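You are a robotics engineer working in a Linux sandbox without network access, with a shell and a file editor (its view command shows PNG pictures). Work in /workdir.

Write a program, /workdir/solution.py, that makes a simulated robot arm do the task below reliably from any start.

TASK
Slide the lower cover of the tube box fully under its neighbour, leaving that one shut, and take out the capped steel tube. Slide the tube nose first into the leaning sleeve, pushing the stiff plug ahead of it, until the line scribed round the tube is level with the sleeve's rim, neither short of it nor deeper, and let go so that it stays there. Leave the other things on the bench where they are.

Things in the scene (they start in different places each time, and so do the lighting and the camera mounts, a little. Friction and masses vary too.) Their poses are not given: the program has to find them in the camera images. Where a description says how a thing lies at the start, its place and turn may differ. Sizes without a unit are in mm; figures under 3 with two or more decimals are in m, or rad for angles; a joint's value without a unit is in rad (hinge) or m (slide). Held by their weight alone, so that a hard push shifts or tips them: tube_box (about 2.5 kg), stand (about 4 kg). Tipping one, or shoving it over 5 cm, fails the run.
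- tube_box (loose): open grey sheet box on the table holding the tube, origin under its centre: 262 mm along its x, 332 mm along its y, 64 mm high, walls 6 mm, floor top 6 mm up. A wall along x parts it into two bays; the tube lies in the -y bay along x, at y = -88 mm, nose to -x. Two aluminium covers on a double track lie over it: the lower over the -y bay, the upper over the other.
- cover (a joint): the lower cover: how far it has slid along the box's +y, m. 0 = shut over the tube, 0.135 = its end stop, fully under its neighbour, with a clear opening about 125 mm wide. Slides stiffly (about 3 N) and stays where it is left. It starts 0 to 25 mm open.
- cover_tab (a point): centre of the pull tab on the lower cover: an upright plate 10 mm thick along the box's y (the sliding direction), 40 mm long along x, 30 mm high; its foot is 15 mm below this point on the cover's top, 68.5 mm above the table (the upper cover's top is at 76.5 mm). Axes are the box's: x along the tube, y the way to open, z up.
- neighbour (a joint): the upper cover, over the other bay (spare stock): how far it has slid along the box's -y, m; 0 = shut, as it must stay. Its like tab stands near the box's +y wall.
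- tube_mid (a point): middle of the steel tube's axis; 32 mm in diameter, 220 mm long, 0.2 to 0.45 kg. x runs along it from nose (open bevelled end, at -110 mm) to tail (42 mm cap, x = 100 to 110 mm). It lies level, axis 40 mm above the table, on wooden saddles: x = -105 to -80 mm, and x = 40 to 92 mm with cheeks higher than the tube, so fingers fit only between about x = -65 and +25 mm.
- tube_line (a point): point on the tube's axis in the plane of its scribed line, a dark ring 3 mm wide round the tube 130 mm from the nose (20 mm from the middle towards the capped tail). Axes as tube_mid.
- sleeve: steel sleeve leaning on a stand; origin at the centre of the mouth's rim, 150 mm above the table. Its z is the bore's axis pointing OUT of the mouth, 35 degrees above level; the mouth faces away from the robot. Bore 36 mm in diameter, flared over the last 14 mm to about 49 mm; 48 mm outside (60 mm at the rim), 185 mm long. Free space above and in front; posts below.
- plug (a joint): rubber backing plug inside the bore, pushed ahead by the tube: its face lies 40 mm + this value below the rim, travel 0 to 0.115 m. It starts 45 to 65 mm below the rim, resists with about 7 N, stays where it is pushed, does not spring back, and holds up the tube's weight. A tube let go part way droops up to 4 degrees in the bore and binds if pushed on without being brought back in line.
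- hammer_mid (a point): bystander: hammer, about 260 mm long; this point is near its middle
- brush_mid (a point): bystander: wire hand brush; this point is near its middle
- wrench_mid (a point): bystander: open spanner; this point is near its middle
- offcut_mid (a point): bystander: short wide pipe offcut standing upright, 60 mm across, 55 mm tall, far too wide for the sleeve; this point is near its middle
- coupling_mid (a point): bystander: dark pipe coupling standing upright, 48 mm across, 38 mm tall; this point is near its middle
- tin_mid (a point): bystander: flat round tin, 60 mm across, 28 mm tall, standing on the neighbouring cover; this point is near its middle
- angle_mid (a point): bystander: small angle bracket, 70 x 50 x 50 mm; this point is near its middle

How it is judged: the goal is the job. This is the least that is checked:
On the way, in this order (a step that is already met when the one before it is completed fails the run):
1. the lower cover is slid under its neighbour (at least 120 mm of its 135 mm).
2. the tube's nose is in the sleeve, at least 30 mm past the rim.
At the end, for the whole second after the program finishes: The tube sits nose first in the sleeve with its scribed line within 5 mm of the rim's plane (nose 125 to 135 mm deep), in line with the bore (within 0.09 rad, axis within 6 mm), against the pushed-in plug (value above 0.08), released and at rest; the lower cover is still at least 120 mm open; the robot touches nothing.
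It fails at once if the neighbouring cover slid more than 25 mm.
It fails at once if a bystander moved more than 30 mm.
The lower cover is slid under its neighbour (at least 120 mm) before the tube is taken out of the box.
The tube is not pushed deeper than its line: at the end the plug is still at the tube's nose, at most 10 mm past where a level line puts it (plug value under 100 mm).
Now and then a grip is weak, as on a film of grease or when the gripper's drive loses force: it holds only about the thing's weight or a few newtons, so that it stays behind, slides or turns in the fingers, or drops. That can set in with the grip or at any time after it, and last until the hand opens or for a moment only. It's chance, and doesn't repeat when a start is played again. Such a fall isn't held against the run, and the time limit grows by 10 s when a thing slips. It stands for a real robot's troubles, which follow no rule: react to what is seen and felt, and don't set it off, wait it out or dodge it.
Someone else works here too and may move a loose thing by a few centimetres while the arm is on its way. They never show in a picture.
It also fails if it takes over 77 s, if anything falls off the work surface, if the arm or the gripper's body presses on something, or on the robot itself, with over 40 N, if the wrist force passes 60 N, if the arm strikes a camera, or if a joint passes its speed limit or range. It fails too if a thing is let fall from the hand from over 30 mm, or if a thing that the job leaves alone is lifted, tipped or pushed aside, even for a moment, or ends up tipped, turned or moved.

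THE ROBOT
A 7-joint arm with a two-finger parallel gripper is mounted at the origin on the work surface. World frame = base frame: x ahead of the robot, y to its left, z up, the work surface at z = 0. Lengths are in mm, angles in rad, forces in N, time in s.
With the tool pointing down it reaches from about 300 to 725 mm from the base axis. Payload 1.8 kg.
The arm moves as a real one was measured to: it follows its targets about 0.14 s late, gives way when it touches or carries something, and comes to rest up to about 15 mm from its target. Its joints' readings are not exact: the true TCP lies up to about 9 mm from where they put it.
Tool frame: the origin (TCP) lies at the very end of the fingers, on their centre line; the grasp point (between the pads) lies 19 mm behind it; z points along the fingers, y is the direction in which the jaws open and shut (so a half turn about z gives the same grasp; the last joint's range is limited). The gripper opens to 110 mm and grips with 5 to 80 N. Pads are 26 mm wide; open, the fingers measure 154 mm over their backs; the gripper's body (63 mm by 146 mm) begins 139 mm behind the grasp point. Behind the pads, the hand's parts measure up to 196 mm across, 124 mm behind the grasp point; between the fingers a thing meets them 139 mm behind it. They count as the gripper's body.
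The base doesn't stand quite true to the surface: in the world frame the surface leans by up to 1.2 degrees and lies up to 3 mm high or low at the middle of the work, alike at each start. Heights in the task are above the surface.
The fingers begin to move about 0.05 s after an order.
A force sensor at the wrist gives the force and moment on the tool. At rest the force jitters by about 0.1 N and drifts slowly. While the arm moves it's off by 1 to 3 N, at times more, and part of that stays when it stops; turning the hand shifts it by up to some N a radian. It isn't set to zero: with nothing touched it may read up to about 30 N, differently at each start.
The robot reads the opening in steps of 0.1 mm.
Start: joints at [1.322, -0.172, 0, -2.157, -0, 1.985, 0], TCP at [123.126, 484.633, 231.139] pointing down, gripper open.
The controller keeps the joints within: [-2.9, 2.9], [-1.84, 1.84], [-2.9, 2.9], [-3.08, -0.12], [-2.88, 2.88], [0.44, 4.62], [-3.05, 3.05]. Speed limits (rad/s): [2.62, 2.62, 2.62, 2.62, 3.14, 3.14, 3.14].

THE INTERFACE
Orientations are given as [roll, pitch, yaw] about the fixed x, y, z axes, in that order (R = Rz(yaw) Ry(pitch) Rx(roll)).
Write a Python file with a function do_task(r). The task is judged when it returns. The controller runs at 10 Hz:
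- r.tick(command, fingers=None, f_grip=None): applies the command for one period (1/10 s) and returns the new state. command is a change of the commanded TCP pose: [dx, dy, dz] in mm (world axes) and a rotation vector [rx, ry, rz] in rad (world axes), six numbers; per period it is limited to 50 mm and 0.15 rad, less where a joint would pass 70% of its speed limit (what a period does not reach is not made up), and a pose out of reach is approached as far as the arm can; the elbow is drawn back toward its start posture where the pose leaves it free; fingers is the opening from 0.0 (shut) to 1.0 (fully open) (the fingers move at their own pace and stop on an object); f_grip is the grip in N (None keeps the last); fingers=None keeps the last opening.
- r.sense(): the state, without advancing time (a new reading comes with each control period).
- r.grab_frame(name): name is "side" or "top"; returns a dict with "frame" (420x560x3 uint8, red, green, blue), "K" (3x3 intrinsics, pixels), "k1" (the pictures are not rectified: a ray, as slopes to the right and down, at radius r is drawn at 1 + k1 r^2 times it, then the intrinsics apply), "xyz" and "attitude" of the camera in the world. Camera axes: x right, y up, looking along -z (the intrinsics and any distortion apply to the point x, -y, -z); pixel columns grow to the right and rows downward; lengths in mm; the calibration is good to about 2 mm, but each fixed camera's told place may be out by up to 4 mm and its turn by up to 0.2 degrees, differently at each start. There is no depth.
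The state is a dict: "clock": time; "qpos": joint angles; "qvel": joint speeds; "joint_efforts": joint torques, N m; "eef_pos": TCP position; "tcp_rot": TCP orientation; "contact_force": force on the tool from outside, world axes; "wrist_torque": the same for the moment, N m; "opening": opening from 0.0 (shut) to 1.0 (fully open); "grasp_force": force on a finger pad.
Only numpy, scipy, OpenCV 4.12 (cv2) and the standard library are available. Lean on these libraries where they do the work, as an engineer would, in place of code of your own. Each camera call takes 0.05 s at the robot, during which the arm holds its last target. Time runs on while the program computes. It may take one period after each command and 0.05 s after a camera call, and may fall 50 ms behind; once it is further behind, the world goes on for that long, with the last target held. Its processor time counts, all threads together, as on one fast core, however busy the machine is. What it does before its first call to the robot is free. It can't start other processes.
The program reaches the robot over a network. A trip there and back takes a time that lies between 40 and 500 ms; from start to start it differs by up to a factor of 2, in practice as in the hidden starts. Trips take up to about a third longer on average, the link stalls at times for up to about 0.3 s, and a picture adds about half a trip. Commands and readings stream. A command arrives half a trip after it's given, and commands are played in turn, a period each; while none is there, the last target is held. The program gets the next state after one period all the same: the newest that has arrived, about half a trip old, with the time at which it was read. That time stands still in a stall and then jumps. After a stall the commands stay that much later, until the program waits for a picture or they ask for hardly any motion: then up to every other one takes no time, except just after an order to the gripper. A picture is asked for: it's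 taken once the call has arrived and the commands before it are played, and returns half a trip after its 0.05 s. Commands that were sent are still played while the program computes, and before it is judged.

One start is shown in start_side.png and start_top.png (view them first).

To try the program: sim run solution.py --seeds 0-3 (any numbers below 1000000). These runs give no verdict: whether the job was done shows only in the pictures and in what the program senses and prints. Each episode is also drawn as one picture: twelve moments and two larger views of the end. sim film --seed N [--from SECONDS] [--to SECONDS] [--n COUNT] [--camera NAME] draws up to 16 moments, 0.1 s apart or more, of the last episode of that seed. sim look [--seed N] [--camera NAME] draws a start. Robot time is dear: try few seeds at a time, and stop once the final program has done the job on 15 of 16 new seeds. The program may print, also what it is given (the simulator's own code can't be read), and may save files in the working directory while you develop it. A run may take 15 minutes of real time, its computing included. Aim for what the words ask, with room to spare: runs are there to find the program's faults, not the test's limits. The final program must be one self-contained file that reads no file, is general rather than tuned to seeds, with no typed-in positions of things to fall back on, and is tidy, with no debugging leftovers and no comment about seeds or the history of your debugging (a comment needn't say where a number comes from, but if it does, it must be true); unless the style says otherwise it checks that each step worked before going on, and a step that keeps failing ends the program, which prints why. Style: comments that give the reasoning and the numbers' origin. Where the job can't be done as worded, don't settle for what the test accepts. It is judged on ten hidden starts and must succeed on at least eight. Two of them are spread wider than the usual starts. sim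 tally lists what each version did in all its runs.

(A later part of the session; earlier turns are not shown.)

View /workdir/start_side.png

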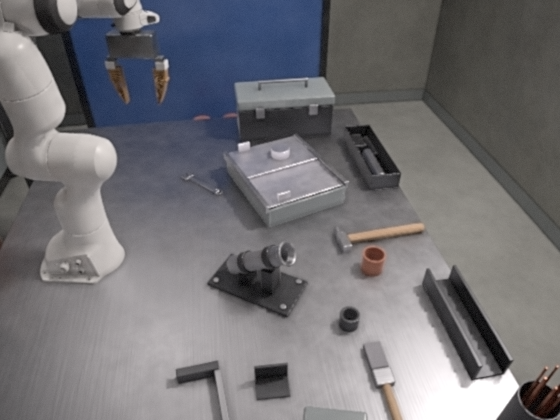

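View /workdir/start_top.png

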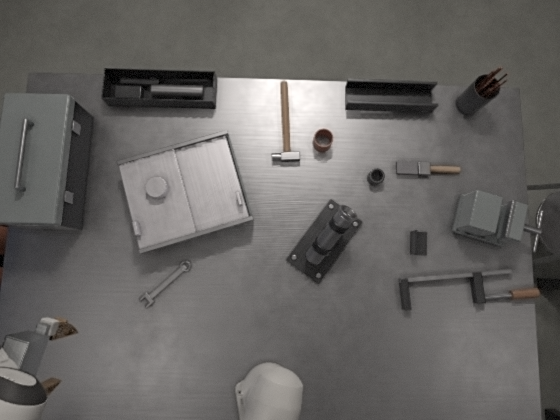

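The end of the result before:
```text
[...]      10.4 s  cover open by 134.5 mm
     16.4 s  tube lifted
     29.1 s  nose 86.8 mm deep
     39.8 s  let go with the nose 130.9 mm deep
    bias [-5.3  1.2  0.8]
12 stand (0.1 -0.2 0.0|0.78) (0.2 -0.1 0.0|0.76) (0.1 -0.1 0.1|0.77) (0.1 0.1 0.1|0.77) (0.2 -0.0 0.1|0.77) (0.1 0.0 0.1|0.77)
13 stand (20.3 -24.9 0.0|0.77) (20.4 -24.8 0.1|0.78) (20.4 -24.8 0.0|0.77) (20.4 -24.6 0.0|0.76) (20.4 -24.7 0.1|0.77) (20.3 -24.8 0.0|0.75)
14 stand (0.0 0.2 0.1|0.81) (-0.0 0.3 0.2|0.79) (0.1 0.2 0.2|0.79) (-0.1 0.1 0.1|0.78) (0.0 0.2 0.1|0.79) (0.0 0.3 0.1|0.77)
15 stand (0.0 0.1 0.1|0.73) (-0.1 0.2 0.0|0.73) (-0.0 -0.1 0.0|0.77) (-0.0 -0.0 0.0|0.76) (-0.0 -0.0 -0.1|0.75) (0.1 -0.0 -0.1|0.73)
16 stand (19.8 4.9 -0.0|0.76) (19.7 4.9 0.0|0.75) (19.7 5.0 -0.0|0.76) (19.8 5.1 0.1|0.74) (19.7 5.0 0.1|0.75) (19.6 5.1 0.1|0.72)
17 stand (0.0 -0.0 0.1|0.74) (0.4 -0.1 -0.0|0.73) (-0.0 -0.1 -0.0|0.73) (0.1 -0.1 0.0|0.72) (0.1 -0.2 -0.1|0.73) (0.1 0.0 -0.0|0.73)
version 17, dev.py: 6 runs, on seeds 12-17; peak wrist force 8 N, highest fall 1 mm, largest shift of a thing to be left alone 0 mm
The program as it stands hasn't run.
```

```bash
cd /workdir && wc -l solution.py && sed -n 1,470p solution.py
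```

```bash
cd /workdir && sed -n 471,1000p solution.py
```

```text
1268 solution.py
"""Open the tube box, take out the tube and seat it in the leaning sleeve up to its line.

Things are found by fitting edge models of them to the two camera pictures. The tube is
always measured in the same pictures as the sleeve, so that the errors of the cameras and
of the joint readings drop out of the insertion. Units are mm, rad, N and s.
"""
import copy
import itertools
from functools import cached_property

import cv2
import numpy as np
from scipy.spatial.transform import Rotation as Rot

X, Y, Z = np.eye(3)
TOP, SIDE = 0, 1

# The bench's lean is alike at each start. It was measured by a stereo fit of box and stand.
TABLE_R = Rot.from_rotvec(np.radians([0.78, -0.16, 0])).as_matrix()
TABLE_P = np.array([500, 0, -1.9]) - TABLE_R @ [500, 0, 0]

# The stand's frame lies on the bench under the mouth, with x the way the mouth faces.
MOUTH = np.array([0, 0, 150.0])
BORE = np.array([np.cos(np.radians(35)), 0, np.sin(np.radians(35))])
HALF_TUBE = 110.0
LINE_DEPTH = 130.0
PAD_DEPTH = 17.0        # the tube's axis is held this far behind the finger tips
SEEN = 0.45             # share of its edges that proves a tube; a true one shows about 0.65


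class Failure(Exception):
    """A step that cannot be done; the message says why."""


class Dropped(Exception):
    """The tube has left the fingers."""


# ---------------------------------------------------------------- geometry

def unit(v):
    return v / np.linalg.norm(v, axis=-1, keepdims=True)


def rot_z(angle):
    c, s = np.cos(angle), np.sin(angle)
    return np.array([[c, -s, 0], [s, c, 0], [0, 0, 1]])


def on_table(pose):
    """World rotation and origin of a thing that stands on the bench at (x, y, yaw)."""
    return TABLE_R @ rot_z(pose[2]), TABLE_P + TABLE_R @ [pose[0], pose[1], 0]


def height(point):
    return (point - TABLE_P) @ TABLE_R[:, 2]


def heading(yaw, rise):
    """Unit vectors turned from x by yaw about z, and raised towards z by rise."""
    return np.stack([np.cos(rise) * np.cos(yaw), np.cos(rise) * np.sin(yaw), np.sin(rise)], -1)


def hand_across(axis):
    """Tool rotation with x along a tube (nose to tail), jaws level and fingers downward."""
    jaws = unit(np.cross(axis, TABLE_R[:, 2]))
    return np.column_stack([axis, jaws, np.cross(axis, jaws)])


def grid(*ranges):
    return np.stack(np.meshgrid(*ranges), -1).reshape(-1, len(ranges)).astype(float)


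# ---------------------------------------------------------------- pictures and edge fitting

class View:
    """A calibrated picture. Brightness is logarithmic, so that contrast ignores the lighting."""

    DIRECTIONS = 12

    def __init__(self, shot):
        self.rgb = shot["frame"].astype(np.float32) + 12    # the offset quiets noise in the dark
        self.grey = np.log(self.rgb.mean(2))
        self.size = np.array(self.grey.shape[::-1])
        K = np.asarray(shot["K"])
        self.focal, self.centre, self.k1 = np.diag(K)[:2], K[:2, 2], shot["k1"]
        self.pos = np.array(shot["xyz"], float)
        self.R = Rot.from_euler("xyz", shot["attitude"]).as_matrix() * [1, -1, -1]

    def altered(self, shift=0.0, grey=None):
        """The same view with its camera's place corrected, or with another picture."""
        view = copy.copy(self)
        view.pos = self.pos - shift
        if grey is not None:
            view.grey = grey
            view.__dict__.pop("edge_maps", None)
        return view

    def project(self, points):
        q = (points - self.pos) @ self.R
        u = q[..., :2] / q[..., 2:]
        r2 = u[..., :1] ** 2 + u[..., 1:] ** 2
        return u * (1 + self.k1 * r2) * self.focal + self.centre

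    def sample(self, pixels):
        where = pixels.reshape(-1, pixels.shape[-2], 2).astype(np.float32)
        values = cv2.remap(self.grey, where, None, cv2.INTER_CUBIC, borderMode=cv2.BORDER_REPLICATE)
        return values.reshape(pixels.shape[:-1])

    def plan(self, z, xs, ys):
        """The picture laid out on the plane z above the bench; rows are x, columns y."""
        points = np.stack(np.broadcast_arrays(xs[:, None], ys[None], z), -1)
        return self.sample(self.project(points @ TABLE_R.T + TABLE_P))

    @cached_property
    def edge_maps(self):
        """For each direction, how plainly an edge runs that way within a pixel or two."""
        v, u = np.mgrid[-5:6, -5:6]
        maps = []
        for angle in np.arange(self.DIRECTIONS) * np.pi / self.DIRECTIONS:
            along = u * np.cos(angle) + v * np.sin(angle)
            across = v * np.cos(angle) - u * np.sin(angle)
            kernel = across * np.exp(-across ** 2 / 1.5 - along ** 2 / 12)
            step = cv2.filter2D(self.grey, -1, (kernel / abs(kernel).sum()).astype(np.float32))
            maps.append(np.tanh(abs(step) / 0.05))
        # Texture answers in all directions, a true edge in one: discount the crosswise answer.
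        half = self.DIRECTIONS // 2
        return np.stack([cv2.GaussianBlur(m - 0.5 * maps[k - half], (0, 0), 1.0)
                         for k, m in enumerate(maps)])


class Edges:
    """A model's visible edges, cut into short strokes of five points each.

    `bright` points to a stroke's brighter side, and is zero where the lighting decides that.
    """

    POINTS, MID = 5, 2

    def __init__(self):
        self.points = np.zeros((0, self.POINTS, 3))
        self.bright = np.zeros((0, 3))
        self.weight = np.zeros(0)

    def _steps(self, n):
        return ((np.arange(n * self.POINTS) + 0.5) / (n * self.POINTS)).reshape(n, self.POINTS, 1)

    def _add(self, points, bright, weight):
        self.points = np.concatenate([self.points, points])
        self.bright = np.concatenate([self.bright, np.broadcast_to(bright, (len(points), 3))])
        self.weight = np.append(self.weight, np.full(len(points), weight))

    def line(self, a, b, n, bright=0.0, weight=1.0):
        t = self._steps(n)
        self._add(np.asarray(a) * (1 - t) + np.asarray(b) * t, bright, weight)

    def arc(self, centre, axis, radius, toward, half_angle, n, along=0, outward=0, weight=1.0):
        u = unit(toward - axis * (toward @ axis))
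        angle = (2 * self._steps(n) - 1) * half_angle
        spokes = np.cos(angle) * u + np.sin(angle) * np.cross(axis, u)
        self._add(centre + radius * spokes, along * axis + outward * spokes[:, self.MID], weight)

    def flanks(self, origin, axis, radius, start, end, eye, n):
        """The two outlines of a cylinder."""
        side = radius * unit(np.cross(axis, eye - origin))
        for offset in (side, -side):
            self.line(origin + start * axis + offset, origin + end * axis + offset, n)


def match(view, points, bright, reach):
    """Find the edge within `reach` pixels of each stroke: its pixel, normal and trust (0..1)."""
    pixels = view.project(points)
    normals = unit(np.gradient(pixels, axis=1) + 1e-9)[..., ::-1] * [1, -1]
    offsets = np.arange(-reach - 1, reach + 1.01, 0.5)
    # The slope of the logarithm would peak on an edge's dark side, so undo the logarithm first.
    profile = np.exp(view.sample(pixels[:, :, None] + normals[:, :, None] * offsets[:, None]).mean(1))
    slope = (profile[:, 2:] - profile[:, :-2]) / profile.mean(1, keepdims=True)
    offsets = offsets[2:-2]
    pixel, normal = pixels[:, Edges.MID], normals[:, Edges.MID]
    to_bright = view.project(points[:, Edges.MID] + bright) - pixel
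    sign = np.sign((to_bright * normal).sum(1).round(6))[:, None]
    slope = np.where(sign == 0, abs(slope), slope * sign)

    before, here, after = slope[:, :-2], slope[:, 1:-1], slope[:, 2:]
    peaks = np.where((here >= before) & (here > after), here, 0)
    best = np.argmax(peaks * np.exp(-0.5 * (offsets / (0.6 * reach)) ** 2), 1)
    at = np.arange(len(best)), best
    bend = np.minimum(before[at] - 2 * here[at] + after[at], -1e-9)
    distance = offsets[best] + 0.25 * np.clip((before[at] - after[at]) / bend, -1, 1)
    trust = np.clip((peaks[at] - 0.012) / 0.06, 0, 1)     # about 1% per pixel is only noise
    return pixel + normal * distance[:, None], normal, trust


def fit(views, model, place, start, spread, reaches=(4, 3, 2, 1.5), visible=None):
    """Robust Gauss-Newton fit of an edge model, matching its edges anew at each reach.

    place(x, i) is the model's rotation and origin for view i, model(eye) its edges as seen
    from a point in its own frame, and spread how far x may be from start. Returns x, the
    share of the visible edges that was found (mean of the views), and x's covariance.
    """
    x, prior = np.array(start, float), np.asarray(spread, float) ** -2
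    for reach in reaches:
        found, weights, totals = [], [], []
        for i, view in enumerate(views):
            R, origin = place(x, i)
            edges = model((view.pos - origin) @ R)
            points = edges.points @ R.T + origin
            pixel, normal, trust = match(view, points, edges.bright @ R.T, reach)
            weight = edges.weight * ((pixel > 2) & (pixel < view.size - 3)).all(1)
            if visible:
                weight = weight * visible(points[:, Edges.MID], view.pos)
            found.append((edges.points[:, Edges.MID], pixel, normal))
            weights.append(weight * trust)
            totals.append(weight.sum() + 2)                 # a few strokes alone prove little

        def misses(x):
            out = []
            for i, (middles, pixel, normal) in enumerate(found):
                R, origin = place(x, i)
                out.append(((views[i].project(middles @ R.T + origin) - pixel) * normal).sum(1))
            return np.concatenate(out)

        miss, weight, step = misses(x), np.concatenate(weights), np.zeros(len(x))
        J = np.column_stack([(misses(x + d) - miss) / 1e-3 for d in 1e-3 * np.eye(len(x))])
        for _ in range(5):                                  # Cauchy weights; edges good to 0.7 px
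            w = weight / (1 + ((miss + J @ step) / max(0.5, 0.3 * reach)) ** 2) / 0.7 ** 2
            information = J.T @ (J * w[:, None]) + np.diag(prior)
            step = -np.linalg.solve(information, J.T @ (w * miss) + (x - start) * prior)
        x = x + step
    agreeing = weight * np.exp(-0.5 * ((miss + J @ step) / 0.7) ** 2)
    share = agreeing @ np.repeat(1 / np.array(totals), [len(w) for w in weights]) / len(views)
    return x, share, np.linalg.inv(information)


def search(views, edges, z, centre, reach, yaws, keep):
    """The best poses (x, y, yaw) of a model's level edges near height z, on a 4 mm grid."""
    cell = 4.0
    level = (abs(edges.points[..., 2] - z) < 12).all(1)
    points, bright, weight = edges.points[level], edges.bright[level], edges.weight[level]
    extent = abs(points[:, -1] - points[:, 0])
    across = (extent[:, 0] > extent[:, 1]).astype(int)      # the axis that crosses the stroke
    signs = np.sign(bright[np.arange(len(across)), across])
    length = int(np.median(extent.max(1)) / cell) | 1
    cells = np.rint(points[:, Edges.MID, :2] / cell).astype(int)
    n, pad = int(reach / cell), abs(cells).max() + 1
    span = np.arange(-n - pad, n + pad + 1) * cell
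    plans = [cv2.GaussianBlur(view.plan(z, centre[0] + span, centre[1] + span), (0, 0), 0.6)
             for view in views]
    results = []
    for yaw in yaws:
        turn = cv2.getRotationMatrix2D((float(n + pad),) * 2, -np.degrees(yaw), 1)
        maps = {(axis, sign): 0 for axis in (0, 1) for sign in (-1, 0, 1)}
        for plan in plans:
            turned = cv2.warpAffine(plan, turn, plan.shape, borderMode=cv2.BORDER_REPLICATE)
            for axis, window in enumerate([(length, 1), (1, length)]):
                step = np.tanh(cv2.blur(cv2.Sobel(turned, -1, axis, 1 - axis, ksize=1), window) / 0.06)
                for sign in (-1, 0, 1):
                    maps[axis, sign] = maps[axis, sign] + (sign * step if sign else abs(step))
        total = np.zeros((2 * n, 2 * n), np.float32)
        for (i, j), axis, sign, w in zip(cells + pad, across, signs, weight):
            cv2.scaleAdd(maps[axis, sign][i:i + 2 * n, j:j + 2 * n], w, total, total)
        for _ in range(2):
            _, score, _, (j, i) = cv2.minMaxLoc(total)
            cv2.circle(total, (j, i), 3, 0, -1)
            results.append((score, *(centre + rot_z(yaw)[:2, :2] @ [i - n, j - n] * cell), yaw))
    return np.array(sorted(results, reverse=True)[:keep])[:, 1:]


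# ---------------------------------------------------------------- box and stand
# Sizes that the task does not give were fitted to the pictures of many starts.

def box_edges(eye):
    edges = Edges()
    for side in (-1, 1):                                                    # the two tracks
        edges.line([side * 138, -166, 80.5], [side * 138, 166, 80.5], 8)
        edges.line([side * 125, -150, 80.5], [side * 125, 166, 80.5], 8)
    edges.line([-120, 163.2, 76.5], [120, 163.2, 76.5], 6)                  # upper cover, far edge
    edges.line([-120, 0.9, 72], [120, 0.9, 72], 6, bright=Y, weight=2)    # its shadowed near edge
    edges.line([-125, -160.5, 64.7], [125, -160.5, 64.7], 6)                        # top of the near wall
    edges.line([-88, 155, 106.5], [-52, 155, 106.5], 1)                     # the upper cover's tab
    if eye[2] < -1.5 * eye[1]:                                              # seen from low in front
        edges.line([-125, -166, 0], [125, -166, 0], 6)
        for side in (-1, 1):
            edges.line([side * 131, -166, 3], [side * 131, -166, 60], 2)
            edges.line([side * 20 - 70.5, 145, 80], [side * 20 - 70.5, 145, 106], 1)
    return edges


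def stand_edges(eye):
    edges = Edges()
    middle, half_length, half_width, thickness = -85.7, 115, 60, 9    # the dark base plate
    for side in (-1, 1):
        # Where a side of the plate faces the camera, its foot is the outline.
        y, z = side * half_width, 0 if side * eye[1] > half_width else thickness
        edges.line([middle - 95, y, z], [middle + 95, y, z], 8, bright=side * Y)
        x, z = middle + side * half_length, 0 if side * (eye[0] - middle) > half_length else thickness
        edges.line([x, -half_width, z], [x, half_width, z], 4, bright=side * X)
        for end in (-1, 1):                                                 # bright bolt heads
            edges.arc(np.array([middle + end * 95, side * 45, 15.8]), Z, 6.8, X, np.pi, 4, outward=-1)
    sight = eye - MOUTH
    for depth, bright in ((40.4, 1), (61.7, -1), (124.9, 1), (146.9, -1)):    # two dark clamp bands
        radius = 24.5 if bright * (sight @ BORE) > 0 else 25.4
        edges.arc(MOUTH - depth * BORE, BORE, radius, sight, 1.1, 3, along=bright)
    edges.arc(MOUTH - 185 * BORE, BORE, 24.5, sight, 1.2, 3, along=1)
    edges.arc(MOUTH, BORE, 26.7, -sight, 1.7, 5)
    edges.flanks(MOUTH, BORE, 24.5, -125, -60, eye, 3)
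    return edges


class Thing:
    """The box or the stand: its pose on the bench, and each camera's own error around it."""

    def __init__(self, name, model, z, views, like=None):
        self.name, self.model, self.z = name, model, z
        self.from_above = model(1200 * Z)

        def place(x, i):
            R, origin = on_table(x)
            return R, origin + x[3 + 3 * i:6 + 3 * i]

        # Search all that the arm can reach. Both things point away from the robot, more or less.
        guesses = search(views[:1], self.from_above, z, np.array([480, 0]), 560,
                         np.radians(np.arange(-75, 76, 3)), keep=6)
        # The cameras err much alike all over the bench, so start from another thing's errors.
        shifts, spread = (like.shifts.ravel(), 1.2) if like else (np.zeros(6), 3)
        fits = [fit(views, model, place, np.r_[guess, shifts], [50, 50, 0.3] + [spread] * 6,
                    (5, 4, 3, 2, 1.5)) for guess in guesses]
        x, share, _ = max(fits, key=lambda f: f[1])
        if share < 0.5:
            raise Failure(f"cannot find the {name}")
        self.pose, self.shifts = x[:3], x[3:].reshape(2, 3)
        self.R, self.origin = on_table(self.pose)

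    def at(self, *point):
        return self.origin + self.R @ np.array(point, float)

    def align(self, views):
        """The views, corrected so that both show this thing exactly at its pose."""
        return [view.altered(shift) for view, shift in zip(views, self.shifts)]

    def follow(self, views, visible, cameras=(TOP, SIDE), scatter=2.5):
        """Find the thing again, with the arm now in the way. Returns how far it has moved."""
        views = [self.align(views)[i] for i in cameras]
        guesses = search(views, self.from_above, self.z, self.pose[:2], 90,
                         self.pose[2] + np.radians(np.arange(-24, 25, 3)), keep=3)
        fits = [fit(views, self.model, lambda x, i: on_table(x), guess, [20, 20, 0.2], visible=visible)
                for guess in [self.pose, *guesses]]
        pose, share, _ = max(fits, key=lambda f: f[1])
        if share < 0.35:
            raise Failure(f"lost sight of the {self.name}")
        moved = np.linalg.norm((pose - self.pose) * [1, 1, 120])
        if moved < scatter:                 # no real move: the earlier, clear view was better
            return 0.0
        self.pose = pose
        self.R, self.origin = on_table(pose)
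        return moved


def cover_travel(views, box, visible):
    """How far the lower cover is open, from its bright edge over the dark bay; 0 if not seen."""
    top, side = box.align(views)
    # The side view always has the edge, to about 3 mm. It is the step up nearest to the
    # neighbour, for the tube's shine makes others before it.
    ys = np.arange(-110, -18, 0.5)
    points = np.stack(np.broadcast_arrays(np.arange(-120.0, 112, 4), ys[:, None], 66), -1)
    profiles = np.exp(side.sample(side.project(points @ box.R.T + box.origin)))
    rise = np.convolve(np.median(np.diff(profiles, axis=0), 1), np.ones(5), "same") / profiles.mean()
    if rise.max() < 0.05:
        return 0.0
    last = np.flatnonzero(rise > 0.5 * rise.max())[-1]
    first = max(last - 16, 0)
    rough = ys[first + np.argmax(rise[first:last + 1])] + 168

    # The top view is sharper, where the arm leaves some of the edge in sight.
    def edge(eye):
        edges = Edges()
        edges.line([30, -166.5, 68.5], [120, -166.5, 68.5], 6, bright=Y)
        return edges

    def place(x, i):
        return box.R, box.at(0, x[0], 0)

    return fit([top], edge, place, [rough], [2], (2.5, 1.5), visible)[0][0]


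# ---------------------------------------------------------------- fingers and tube

def finger_thickness(behind_tip):
    return np.interp(behind_tip, [0, 38, 110], [5, 22, 43])


def shut_finger_edges(eye):
    """Outline of the shut fingers in the tool frame, for a picture in which they are bright."""
    edges = Edges()
    across = unit(np.cross(eye, Z))
    across *= np.sign(across[0])
    for side in (-1, 1):
        back = side * np.sign(across[1])
        corners = [[side * 13, back * finger_thickness(d), -d] for d in (0, 38, 70)]
        for a, b in zip(corners, corners[1:]):
            edges.line(a, b, 2, bright=-side * across)
    y = np.sign(eye[1]) * finger_thickness(0)
    edges.line([-11, y, 0], [11, y, 0], 2, bright=-Z, weight=2)
    return edges


def hand_error(view, pos, R):
    """How far the shut fingers are from where the joints put them, and its covariance.

    One view leaves the error along its line of sight open; the covariance says so.
    """
    amber = view.altered(grey=np.log(view.rgb[..., 0] / view.rgb[..., 2]))
    error, share, covariance = fit([amber], shut_finger_edges, lambda x, i: (R, pos + x),
                                   np.zeros(3), [4] * 3, (6, 4, 3, 2))
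    if share < 0.3:
        return np.zeros(3), 16 * np.eye(3)
    return error, covariance + np.eye(3)


def tube_edges(eye):
    """The tube along x, for a frame that has the camera over its z. Sizes are as they appear."""
    edges = Edges()
    edges.flanks(0 * X, X, 15.5, -104, 98, eye, 10)
    edges.flanks(0 * X, X, 20.3, 101, 109, eye, 1)
    edges.arc(100.5 * X, X, 21, Z, 1.3, 3, weight=1.5)                      # the cap's shoulder
    edges.arc(110 * X, X, 19, Z, 1.3, 3, weight=1.5)                        # its chamfered face
    edges.arc(-108 * X, X, 14, Z, 1.3, 2)                                   # the bevelled nose
    if eye[0] > 0:                          # an end that faces the camera shows its far rim too
        edges.arc(109.5 * X, X, 19, -Z, 1.3, 3, weight=1.5)
    else:
        edges.arc(-108 * X, X, 14, -Z, 1.3, 2)
    for side in (-1, 1):                    # the scribed line, blurred to two pixels
        edges.arc((20 + 2.3 * side) * X, X, 16, Z, 1.1, 2, along=side)
    return edges


def facing(middle, axis, eye):
    """Frames along tubes, rolled so that z points to the camera."""
    side = unit(np.cross(eye - middle, axis))
    return np.stack([axis, side, np.cross(axis, side)], -1)


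def rate_tubes(views, middles, axes, visible):
    """A quick score of many tube poses at once, read from the edge maps."""
    scores = np.zeros(len(middles))
    for view in views:
        frames = facing(middles, axes, view.pos)
        edges = tube_edges((view.pos - middles.mean(0)) @ frames[len(frames) // 2])
        ends = [edges.points[:, k] @ frames.transpose(0, 2, 1) + middles[:, None] for k in (0, -1)]
        a, b = map(view.project, ends)
        angle = np.arctan2(b[..., 1] - a[..., 1], b[..., 0] - a[..., 0])
        direction = np.rint(angle / np.pi * View.DIRECTIONS).astype(int) % View.DIRECTIONS
        pixel = np.clip(np.rint((a + b) / 2).astype(int), 0, view.size - 1)
        weight = edges.weight * np.ones(angle.shape)
        if visible:
            weight *= visible(np.mean(ends, 0).reshape(-1, 3), view.pos).reshape(angle.shape)
        found = view.edge_maps[direction, pixel[..., 1], pixel[..., 0]]
        scores += (found * weight).sum(1) / (weight.sum(1) + 2)
    return scores


def fit_tube(views, layout, guesses, spread, visible=None, keep=6, judge=None):
    """Rank many guesses on the edge maps and refine the best few.

    layout(x) gives the tube's middle and axis for one row of parameters or many.
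    Returns the best parameters and the share of the tube's edges that was found, weighted by
    judge(x) if that is given.
    """
    middles, axes = layout(guesses)
    scores = rate_tubes(views, middles, axes, None)
```

```text
    if visible:                             # the test for hidden edges is slow: only for the best
        best = np.argsort(-scores)[:300]
        guesses, middles, axes = guesses[best], middles[best], axes[best]
        scores = rate_tubes(views, middles, axes, visible)

    def place(x, i):
        middle, axis = layout(x)
        return facing(middle, axis, views[i].pos), middle

    fits = []
    for _ in range(keep):
        k = np.argmax(scores)
        x, share, _ = fit(views, tube_edges, place, guesses[k], spread, (3, 2, 1.5), visible)
        fits.append((x, share * judge(x) if judge else share))
        apart = np.linalg.norm(middles - middles[k], axis=1) + 100 * np.linalg.norm(axes - axes[k], axis=1)
        scores[apart < 7] = -np.inf
    return max(fits, key=lambda f: f[1])


def clear_of_hand(pos, R, gap):
    """A test of which points a camera sees past the hand and wrist."""
    def visible(points, eye):
        starts, ways = (points - pos) @ R, unit(eye - points) @ R
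        x, y, z = starts.T[..., None] + ways.T[..., None] * np.geomspace(6, 560, 22)
        x, y, behind = abs(x), abs(y), -z
        fingers = ((behind > -3) & (behind < 160) & (x < 17)
                   & (y > gap / 2) & (y < gap / 2 + finger_thickness(behind) + 3))
        body = (behind > 150) & (behind < 240) & (x < 36) & (y < 80)
        wrist = (behind > 230) & (behind < 440) & (np.hypot(x, y) < 65)
        return ~(fingers | body | wrist).any(1)
    return visible


class Grip:
    """How the tube lies in the hand: its middle and axis in the tool frame."""

    def __init__(self, middle, axis):
        self.middle, self.axis = middle, axis
        self.pitch = np.arctan2(axis[2], axis[0])
        self.along = -(middle + PAD_DEPTH * Z) @ axis       # where the pads are along the tube
        self.pinch = middle + self.along * axis             # that point, in the tool frame
        self.nose = middle - HALF_TUBE * axis

    @classmethod
    def of(cls, pos, R, middle, axis):
        return cls((middle - pos) @ R, axis @ R)

    def hand_for(self, middle, axis):
        """The hand's position and rotation that put the tube at this pose."""
        jaws = unit(Y - self.axis * self.axis[1])
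        R = hand_across(axis) @ np.array([self.axis, jaws, np.cross(self.axis, jaws)])
        return middle - R @ self.middle, R

    def room(self):
        """The depth to which the nose can go while the 26 mm pads stay 20 mm off the rim."""
        return HALF_TUBE + self.along - 13 - 20 - 30 * abs(np.tan(self.pitch))


def tube_in_hand(views, pos, R, visible, expected):
    """The grip as it is seen, and the share of the tube that was seen."""
    def layout(x):
        # x: place along the tube that is gripped, that place's y and z in the tool, pitch, yaw
        axis = heading(x[..., 4], x[..., 3])
        middle = x[..., 1:2] * Y + x[..., 2:3] * Z - x[..., :1] * axis
        return pos + middle @ R.T, axis @ R.T

    # Pads keep the tube square to the jaws, but a weak grip lets it slide and pitch.
    spread = [20, 5, 8, 0.2, 0.012]
    near = grid(np.arange(-21, 22, 3), np.arange(-9, 10, 3), np.arange(-9, 10, 3), np.radians([-3, 0, 3]), [0])
    x, share = fit_tube(views, layout, near + [expected.along, 0, expected.pinch[2], expected.pitch, 0],
                        spread, visible, keep=4)
    slipped = grid(np.arange(-95, 96, 5), [x[1]], [-23, -15, -7], np.radians(np.arange(-130, 131, 2.5)), [0])
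    other, other_share = fit_tube(views, layout, slipped, spread, visible, keep=5)
    if other_share > share + 0.03:
        x, share = other, other_share
    return Grip.of(pos, R, *layout(x)), share


def in_bore(stand, depth, droop=0.0, skew=0.0):
    """Middle and axis of a tube whose nose is `depth` past the rim.

    It tilts about the middle of the length that the straight bore, past the flare, holds.
    """
    depth = np.asarray(depth, float)[..., None]
    pivot = (np.maximum(depth, 14) + 14) / 2
    axis = heading(skew + 0 * droop, np.radians(35) - droop)
    middle = MOUTH - pivot * BORE + (HALF_TUBE - depth + pivot) * axis
    return stand.origin + middle @ stand.R.T, axis @ stand.R.T


def tube_in_sleeve(views, stand, clear):
    """Depth, droop and skew of the tube in the sleeve, and the share of it that was seen."""
    mouth, bore = stand.at(*MOUTH), stand.R @ BORE

    def layout(x):
        middle, axis = in_bore(stand, x[..., 0], x[..., 1], x[..., 2])
        return middle + x[..., 3:] @ hand_across(bore)[:, 1:].T, axis

    def visible(points, eye):               # close to the rim, its edges would be mistaken
        return clear(points, eye) & ((points - mouth) @ bore > 16)

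    guesses = grid(np.arange(16, 150, 2), np.radians(np.arange(-3, 10, 1.5)), np.radians([-2, 0, 2]), [0], [0])
    x, share = fit_tube(stand.align(views), layout, guesses, [20, 0.03, 0.02, 1, 1], visible, keep=8)
    return x[:3], share


def lying(x):
    """Middle and axis from rows of (x, y, z, yaw, rise)."""
    return x[..., :3], heading(x[..., 3], x[..., 4])


def markings(view, x):
    """How plainly (0..1) a tube at x shows a bright crest along its middle, and the scribed line.

    Shadows and the gap under the cover have a tube's outline too, but neither of these.
    """
    middle, axis = lying(x)
    strip = grid(np.arange(-100, 96), np.arange(-16, 17), [0]).reshape(33, -1, 3)
    strip[..., 2] = np.sqrt(16 ** 2 - strip[..., 1] ** 2)
    picture = view.sample(view.project(strip @ facing(middle, axis, view.pos).T + middle))
    across, along = np.median(picture, 1), picture[7:26].mean(0)
    crest = across[8:25].max() - max(across[:5].min(), across[-5:].min())
    line = min(along[111:115].mean(), along[126:130].mean()) - along[117:124].min()
    return np.clip([crest / 0.2, line / 0.1], 0, 1)


def loose_tube(views, before, box):
    """Pose (x, y, z, yaw, rise) of a tube that lies anywhere, and how much it looks like one."""
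    top = views[TOP]
    # Search what has changed since the first picture, which rules out the clutter.
    change = top.altered(grey=top.grey - before.grey)
    spots = []
    for spot in search([change], tube_edges(1200 * Z), 0, np.array([480, 0]), 560,
                       np.radians(np.arange(-180, 180, 4)), keep=120):
        if len(spots) < 7 and all(np.linalg.norm(spot[:2] - other[:2]) > 45 for other in spots):
            spots.append(spot)

    def around(point, yaw, heights, slides, asides, turns, rises):
        """Guesses that all appear near the same point from above."""
        z, slide, aside, turn, rise = grid(heights, slides, asides, np.radians(turns), np.radians(rises)).T
        ray = top.pos - point
        middles = (point + (z - height(point))[:, None] * ray / ray[2]
                   + np.column_stack([slide, aside, 0 * z]) @ rot_z(yaw).T)
        return np.column_stack([middles, yaw + turn, rise])[z - HALF_TUBE * abs(np.sin(rise)) > 8]

    def judge(x, cameras=2):
        across, along, z = (x[:3] - box.origin) @ box.R
        if z < 10 or (abs(across) < 138 and -42 < along < 166 and z < 80):  # in the bench or box
            return 0.0
        line_from_side = markings(views[SIDE], x)[1] if cameras == 2 else 1
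        return 0.5 + markings(top, x) @ [0.12, 0.28] + 0.1 * line_from_side

    # First from above alone; then both cameras tell how high the likeliest lie and how they lean.
    free, level = [10, 10, 10, 0.1, 0.1], [10, 10, 1, 0.1, 0.01]
    flat = [fit_tube([top], lying, around(on_table(spot)[1], spot[2], [18, 90], np.arange(-40, 41, 4),
                                          np.arange(-21, 22, 3), [-3, 0, 3, 177, 180, 183], [0]),
                     level, keep=4, judge=lambda x: judge(x, cameras=1)) for spot in spots]
    # Each case: guesses, spread and a bonus for the ways in which a tube is most likely to rest.
    cases = [(np.r_[box.at(0, -88, 40), box.pose[2], 0] + np.outer([-6, 0, 6], np.r_[box.R[:, 0], 0, 0]),
              [3, 1, 1, 0.01, 0.01], 0.1)]
    for x, _ in sorted(flat, key=lambda f: -f[1])[:2]:
        near = [-4, 0, 4], [-4, 0, 4], [-3, 0, 3]
        cases.append((around(x[:3], x[3], [18], *near, [1]), level, 0.05))
        cases.append((around(x[:3], x[3], np.arange(20, 120, 5), *near, np.arange(-30, 31, 3)), free, 0))
    fits = [(*fit_tube(views, lying, guesses, spread, keep=3, judge=judge), bonus)
            for guesses, spread, bonus in cases]
    return max(fits, key=lambda f: f[1] + f[2])[:2]


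def stays_put(earlier, later, point):
    """Whether two pictures agree around a point, as they do not while a tube rolls there."""
    u, v = np.rint(later.project(point)).astype(int)
    change = cv2.blur(later.grey - earlier.grey, (3, 3))[max(v - 15, 0):v + 15, max(u - 15, 0):u + 15]
    return np.percentile(abs(change - np.median(change)), 97) < 0.12


def hand_clearance(pos, R, gap, box, stand):
    """Distance from the open hand to the sleeve, its posts, and the box's walls and saddles."""
    x, side, behind, out = grid([-13, 13], [-1, 1], np.arange(4, 160, 12), [0, 1]).T
    fingers = np.column_stack([x, side * (gap / 2 + out * finger_thickness(behind)), -behind])
    points = np.vstack([fingers, grid([-32, 32], np.arange(-75, 76, 25), [-158])]) @ R.T + pos
    local = (points - stand.origin) @ stand.R
    depth = np.clip((MOUTH - local) @ BORE, 0, 185)
    sleeve = np.linalg.norm(local - MOUTH + depth[:, None] * BORE, axis=1) - 30

    def to_block(local, low, high):
        return np.maximum(low - local, local - high).max(1)

    in_box = (points - box.origin) @ box.R
    walls = np.maximum(to_block(in_box, [-138, -166, 0], [138, 166, 80]),
                       -to_block(in_box, [-125, -160, -99], [125, -31, 999]))
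    return np.min([sleeve, to_block(local, [-125, -27, 0], [-30, 27, 70]), walls,
                   to_block(in_box, [40, -114, 0], [92, -62, 60]),
                   to_block(in_box, [-105, -114, 0], [-80, -62, 40])])


def clear_spot(view, box, stand):
    """Pose (x, y, yaw) of the plainest patch of bench that has room for the tube and fingers."""
    patch = grid(np.arange(-170, 171, 5), np.arange(-75, 76, 5), [0]).reshape(31, -1, 3)
    spots = []
    for radius, yaw in grid(np.arange(360, 661, 30), np.radians(np.arange(-50, 51, 4))):
        pose = np.r_[radius * heading(yaw, 0.0)[:2], yaw]
        R, origin = on_table(pose)
        if min(np.linalg.norm(origin - box.origin) - 110, np.linalg.norm(origin - stand.at(-85, 0, 0))) > 150:
            picture = cv2.blur(view.sample(view.project(patch @ R.T + origin)), (3, 3))
            spots.append((np.square(np.gradient(picture)).sum(), *pose))
    return np.array(min(spots)[1:])


# ---------------------------------------------------------------- the arm

def bearing(pos, R):
    """The hand's yaw, counted so that the last joint never passes half a turn."""
    azimuth = np.arctan2(pos[1], pos[0])
    yaw = np.arctan2(R[0, 1], -R[1, 1])
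    return azimuth + (yaw - azimuth + np.pi) % (2 * np.pi) - np.pi


class Arm:
    """Path following for a soft arm.

    Friction and load leave the hand up to 25 mm from its target, so an integrator trims the
    command until the joint readings lie on the path. `bias` is the error of those readings.
    """

    GAIN = 0.22         # per period; stable with the arm's delay of two to five periods
    STROKE = 110.0
    GRIP = 70.0         # near the most, for the pads' friction must also keep the tube from turning

    def __init__(self, robot):
        self.robot = robot
        self.state = robot.sense()
        self.bias = np.zeros(3)
        self.goal = self.pos, self.R
        self.sent = self.goal
        self.trail = [self.goal] * 6                        # recent goals, as joint readings
        self.trim = np.zeros(6)
        self.forces = [np.array(self.state["contact_force"])] * 3
        self.fingers, self.grip_force = None, None
        self.holding = False

    @property
    def pos(self):
        return np.array(self.state["eef_pos"]) + self.bias

    @property
    def R(self):
        return Rot.from_euler("xyz", self.state["tcp_rot"]).as_matrix()

    @property
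    def gap(self):
        return self.state["opening"] * self.STROKE

    @property
    def force(self):
        return np.mean(self.forces, 0)

    @property
    def weak(self):
        return self.state["grasp_force"] < 0.75 * self.GRIP

    def correct(self, error):
        """Take a newly measured error of the readings into account, without moving."""
        self.bias = self.bias + error
        self.goal = self.goal[0] + error, self.goal[1]

    def step(self, pos, R, trimming=True, untrimmed=()):
        """One period towards a pose. True if it brought a new reading, as a stall does not."""
        self.goal = pos, R
        shift = pos - self.bias + self.trim[:3] - self.sent[0]
        turn = (Rot.from_rotvec(self.trim[3:]) * Rot.from_matrix(R @ self.sent[1].T)).as_rotvec()
        # The controller drops what exceeds 50 mm or 0.15 rad; send the rest next time instead.
        command = np.r_[shift, turn] / max(1, np.linalg.norm(shift) / 45, np.linalg.norm(turn) / 0.14)
        clock = self.state["clock"]
        self.state = self.robot.tick(command, self.fingers, self.grip_force)
        self.sent = self.sent[0] + command[:3], Rot.from_rotvec(command[3:]).as_matrix() @ self.sent[1]
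        self.trail = self.trail[1:] + [(pos - self.bias, R)]
        news = self.state["clock"] > clock
        if news:
            self.forces = self.forces[1:] + [np.array(self.state["contact_force"])]
            if trimming:
                self._integrate(untrimmed)
        if self.holding and self.gap < 16:                  # on the tube the pads read about 28
            self.holding = False
            raise Dropped
        return news

    def _integrate(self, untrimmed):
        # Measure to the nearest point of the recent path, so that mere delay is no error.
        lever, R = 300.0, self.R
        errors = np.array([np.r_[p - self.state["eef_pos"], lever * Rot.from_matrix(r @ R.T).as_rotvec()]
                           for p, r in self.trail[:-1]])
        legs = np.diff(errors, axis=0)
        t = np.clip(-(errors[:-1] * legs).sum(1) / ((legs ** 2).sum(1) + 1e-9), 0, 1)
        nearest = errors[:-1] + t[:, None] * legs
        error = nearest[np.argmin((nearest ** 2).sum(1))]
        for direction in untrimmed:
            error[:3] -= (error[:3] @ direction) * direction
        error = np.clip(error, -6, 6)
        self.trim += self.GAIN * np.r_[error[:3], 0.7 * error[3:] / lever]
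        bound = np.repeat([45, 0.08], 3)
        self.trim = np.clip(self.trim, -bound, bound)

    def hold(self):
        return self.step(*self.goal, trimming=False)

    def path(self, pos, R, speed, via=None):
        """A pose per period along a line, or a curve drawn towards `via`, easing in and out."""
        p0, R0 = self.goal
        u = np.linspace(0, 1, 30)[:, None]
        curve = (1 - u) ** 2 * p0 + 2 * u * (1 - u) * ((p0 + pos) / 2 if via is None else via) + u ** 2 * pos
        lengths = np.r_[0, np.cumsum(np.linalg.norm(np.diff(curve, axis=0), axis=1) + 1e-9)]
        twist = bearing(pos, R) - bearing(p0, R0)
        tilt = Rot.from_matrix(rot_z(-twist) @ R @ R0.T).as_rotvec()
        # The peak is 1.5 times the mean: at most 0.13 rad a period, under the limit of 0.15.
        periods = int(10 * max(lengths[-1] / speed, np.hypot(twist, np.linalg.norm(tilt)) / 0.85)) + 3
        for t in np.arange(1, periods + 1) / periods:
            t = t * t * (3 - 2 * t)
            yield (np.array([np.interp(t * lengths[-1], lengths, c) for c in curve.T]),
                   rot_z(t * twist) @ Rot.from_rotvec(t * tilt).as_matrix() @ R0)

    def feel_along(self, poses, limit, within=None):
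        """Follow poses, then wait to be `within` mm of the last. False if a force ends it."""
        def waiting():
            for waited in range(14 if within else 0):
                if waited > 1 and np.linalg.norm(self.goal[0] - self.pos) < within:
                    return
                yield self.goal

        rest, free_trim = self.force, self.trim.copy()
        for pose in itertools.chain(poses, waiting()):
            self.step(*pose)
            force = np.linalg.norm(self.force - rest)
            if force < 2:
                free_trim = self.trim.copy()
            elif force > limit:
                self.trim = free_trim       # unwind what was built up against the obstacle
                self.relax()
                return False
        return True

    def move(self, pos, R=None, speed=260, via=None, within=None):
        """A move through free space."""
        if not self.feel_along(self.path(pos, self.goal[1] if R is None else R, speed, via), 22, within):
            raise Failure("the hand ran into something")

    def press(self, pos, R, way, speed, rest, stop, guided=0.0):
        """Push along `way` until the hand is at pos; False if stop(remaining mm, force N) ends it.

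        The goal runs ahead as far as the load needs, ever more slowly as the hand comes near,
        so nothing is wound up that could overshoot. So that the integrator does not fight a
        guide, the goal yields to sideways forces over 2.5 N from `rest`, and over the last
        `guided` mm the jaws' direction, in which the arm is softest, is left to the guide.
        """
        ahead = (self.goal[0] - pos) @ way
        aside = self.goal[0] - pos - ahead * way            # fades out over the first periods
        yielded, news = np.zeros(3), True
        for _ in range(90):
            remaining = (pos - self.pos) @ way
            force = self.force - rest
            if remaining < 0.9:
                return True
            if ahead > 45 or stop(remaining, np.linalg.norm(force)):
                break
            if news:
                sideways = force - (force @ way) * way
                yielded += 0.25 * sideways * max(0, 1 - 2.5 / (np.linalg.norm(sideways) + 1e-9))
                yielded = np.clip(yielded, -6, 6)
                ahead += min(speed / 10, 0.25 + 0.13 * remaining)
                aside = 0.6 * aside
            news = self.step(pos + ahead * way + aside + yielded, R,
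                             untrimmed=[way, R[:, 1]] if remaining < guided else [way])
        self.relax()
        return False

    def relax(self):
        """Make the goal where the hand is, so that it neither presses nor springs when freed."""
        self.goal = self.pos, self.R
        for _ in range(3):
            self.hold()

    def set_gap(self, gap):
        self.holding = False
        self.fingers = gap / self.STROKE

    def open(self, gap):
        self.set_gap(gap)
        for _ in range(12):
            self.hold()
            if self.gap > gap - 6:
                return
        raise Failure("the fingers do not open")

    def close(self):
        """Grip, and grip anew if the pads feel weak. True if they hold the tube firmly."""
        for _ in range(3):
            self.fingers, self.grip_force = 0.0, self.GRIP
            for _ in range(14):
                gap = self.gap
                if self.hold() and self.gap < 40 and abs(self.gap - gap) < 0.3:
                    break
            if not 22 < self.gap < 37:
                return False
            if not self.weak:
                self.holding = True
                return True
            self.open(50)
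        return False

    def look(self):
        """Both views with the arm at rest, and the test for what the hand hides in them."""
        for _ in range(8):
            before = self.pos
            if self.hold() and np.linalg.norm(self.pos - before) < 0.7:
                break
        top = self.robot.grab_frame("top")
        self.state = self.robot.sense()
        side = self.robot.grab_frame("side")
        return [View(top), View(side)], clear_of_hand(self.pos, self.R, self.gap)


# ---------------------------------------------------------------- the job

class Job:
    TAB_X = -70.5       # fitted to the pictures
    TAB_FACE = -157.0   # y of the tab's near face with the cover shut, likewise
    TAB_TOP = 98.5

    def __init__(self, robot):
        self.arm = Arm(robot)
        self.lookout = self.arm.goal        # from here the arm hides nothing on the bench
        self.first_views, _ = self.arm.look()
        self.stand = Thing("stand", stand_edges, 9, self.first_views)
        self.box = Thing("box", box_edges, 75, self.first_views, like=self.stand)
        self.grip = None

    def say(self, text):
        print(f"{self.arm.state['clock']:5.1f} s  {text}")

    def run(self):
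        self.open_cover()
        next_step = self.take_from_box
        for _ in range(4):
            try:
                self.seat(next_step() or self.start_in_sleeve())
                return
            except Dropped:
                self.say("the tube is not in the hand")
                next_step = self.recover
        raise Failure("the tube keeps slipping from the hand")

    def hover(self, point, via=None):
        """Go to a point over the box and look, until the box is still where it was."""
        for _ in range(4):
            self.arm.move(self.box.at(*point), hand_across(self.box.R[:, 0]), via=via, within=4)
            views, visible = self.arm.look()
            moved, via = self.box.follow(views, visible), None
            if moved < 5:
                return views, visible
            self.say(f"the box has moved by {moved:.0f} mm")
        raise Failure("the box does not stay in one place")

    # -- the cover

    def open_cover(self):
        """Push the tab with the shut fingers.

        The box itself slides at about 5 N, hardly more than the cover's 3 N, so the end stop
        cannot be felt in time: push most of the way, look, and then push what is left.
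        """
        arm, box = self.arm, self.box
        arm.set_gap(0)
        z, behind = 83, -190                # tips halfway up the tab; 20 mm clear of its face
        for _ in range(3):
            above = self.TAB_X, behind, 135
            views, _ = self.hover(above, via=box.at(*above) + 70 * Z)
            error, covariance = hand_error(box.align(views)[SIDE], arm.pos, arm.R)
            arm.correct(error)
            R, way = hand_across(box.R[:, 0]), box.R[:, 1]
            travel = 0
            if arm.feel_along(arm.path(box.at(self.TAB_X, behind, z), R, 110), 8, within=5):
                rest = arm.force
                if arm.feel_along(arm.path(box.at(self.TAB_X, -50, z), R, 75), 10):
                    travel = self.see_cover()
            if travel > 90:
                self.feel_tab(travel, covariance)
                for _ in range(3):
                    arm.press(arm.pos + (134.5 - travel) * way, R, way, 30, rest,
                              stop=lambda _, force: force > 8)
                    travel = self.see_cover()
                    if travel > 131.5:
                        self.say(f"cover open by {travel:.1f} mm")
                        arm.relax()
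                        arm.move(arm.pos + box.R @ [10, -35, 12], speed=120)
                        return
            self.say("the cover did not open; again")
            arm.relax()
            arm.move(arm.pos - 15 * way + 60 * Z, speed=120)
        raise Failure("the cover does not slide open")

    def see_cover(self):
        views, visible = self.arm.look()
        self.box.follow(views, visible)
        return cover_travel(views, self.box, visible)

    def feel_tab(self, travel, covariance):
        """The fingers touch a tab whose place is seen: that fixes the rest of the hand's error."""
        _, y, z = (self.arm.pos - self.box.origin) @ self.box.R
        miss = self.TAB_FACE + travel - finger_thickness(self.TAB_TOP - z) - y
        slope = self.box.R @ [0, 1, -0.45]  # a higher hand touches where its fingers are thinner
        if abs(miss) < 12:
            self.arm.correct(covariance @ slope * miss / (slope @ covariance @ slope + 1.5 ** 2))

    # -- picking the tube up

    def take_from_box(self, via=None):
        """Grip near the centre of mass, so that the weight does not turn the tube.

        Between the tube and the open cover there is 41 mm for a finger that is 26 mm thick
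        there, so that finger goes down 7.5 mm off the tube. The other has more room.
        """
        arm, box = self.arm, self.box
        arm.set_gap(55)
        for attempt in range(3):
            self.hover((6, -92, 100), via=None if attempt else via)
            if self.pick(box.at(6, -88, 40 - PAD_DEPTH), hand_across(box.R[:, 0]), 135, -4 * box.R[:, 1]):
                self.grip = Grip(np.array([-6, 0, -PAD_DEPTH]), X)
                return
        raise Failure("cannot get the fingers round the tube in the box")
```

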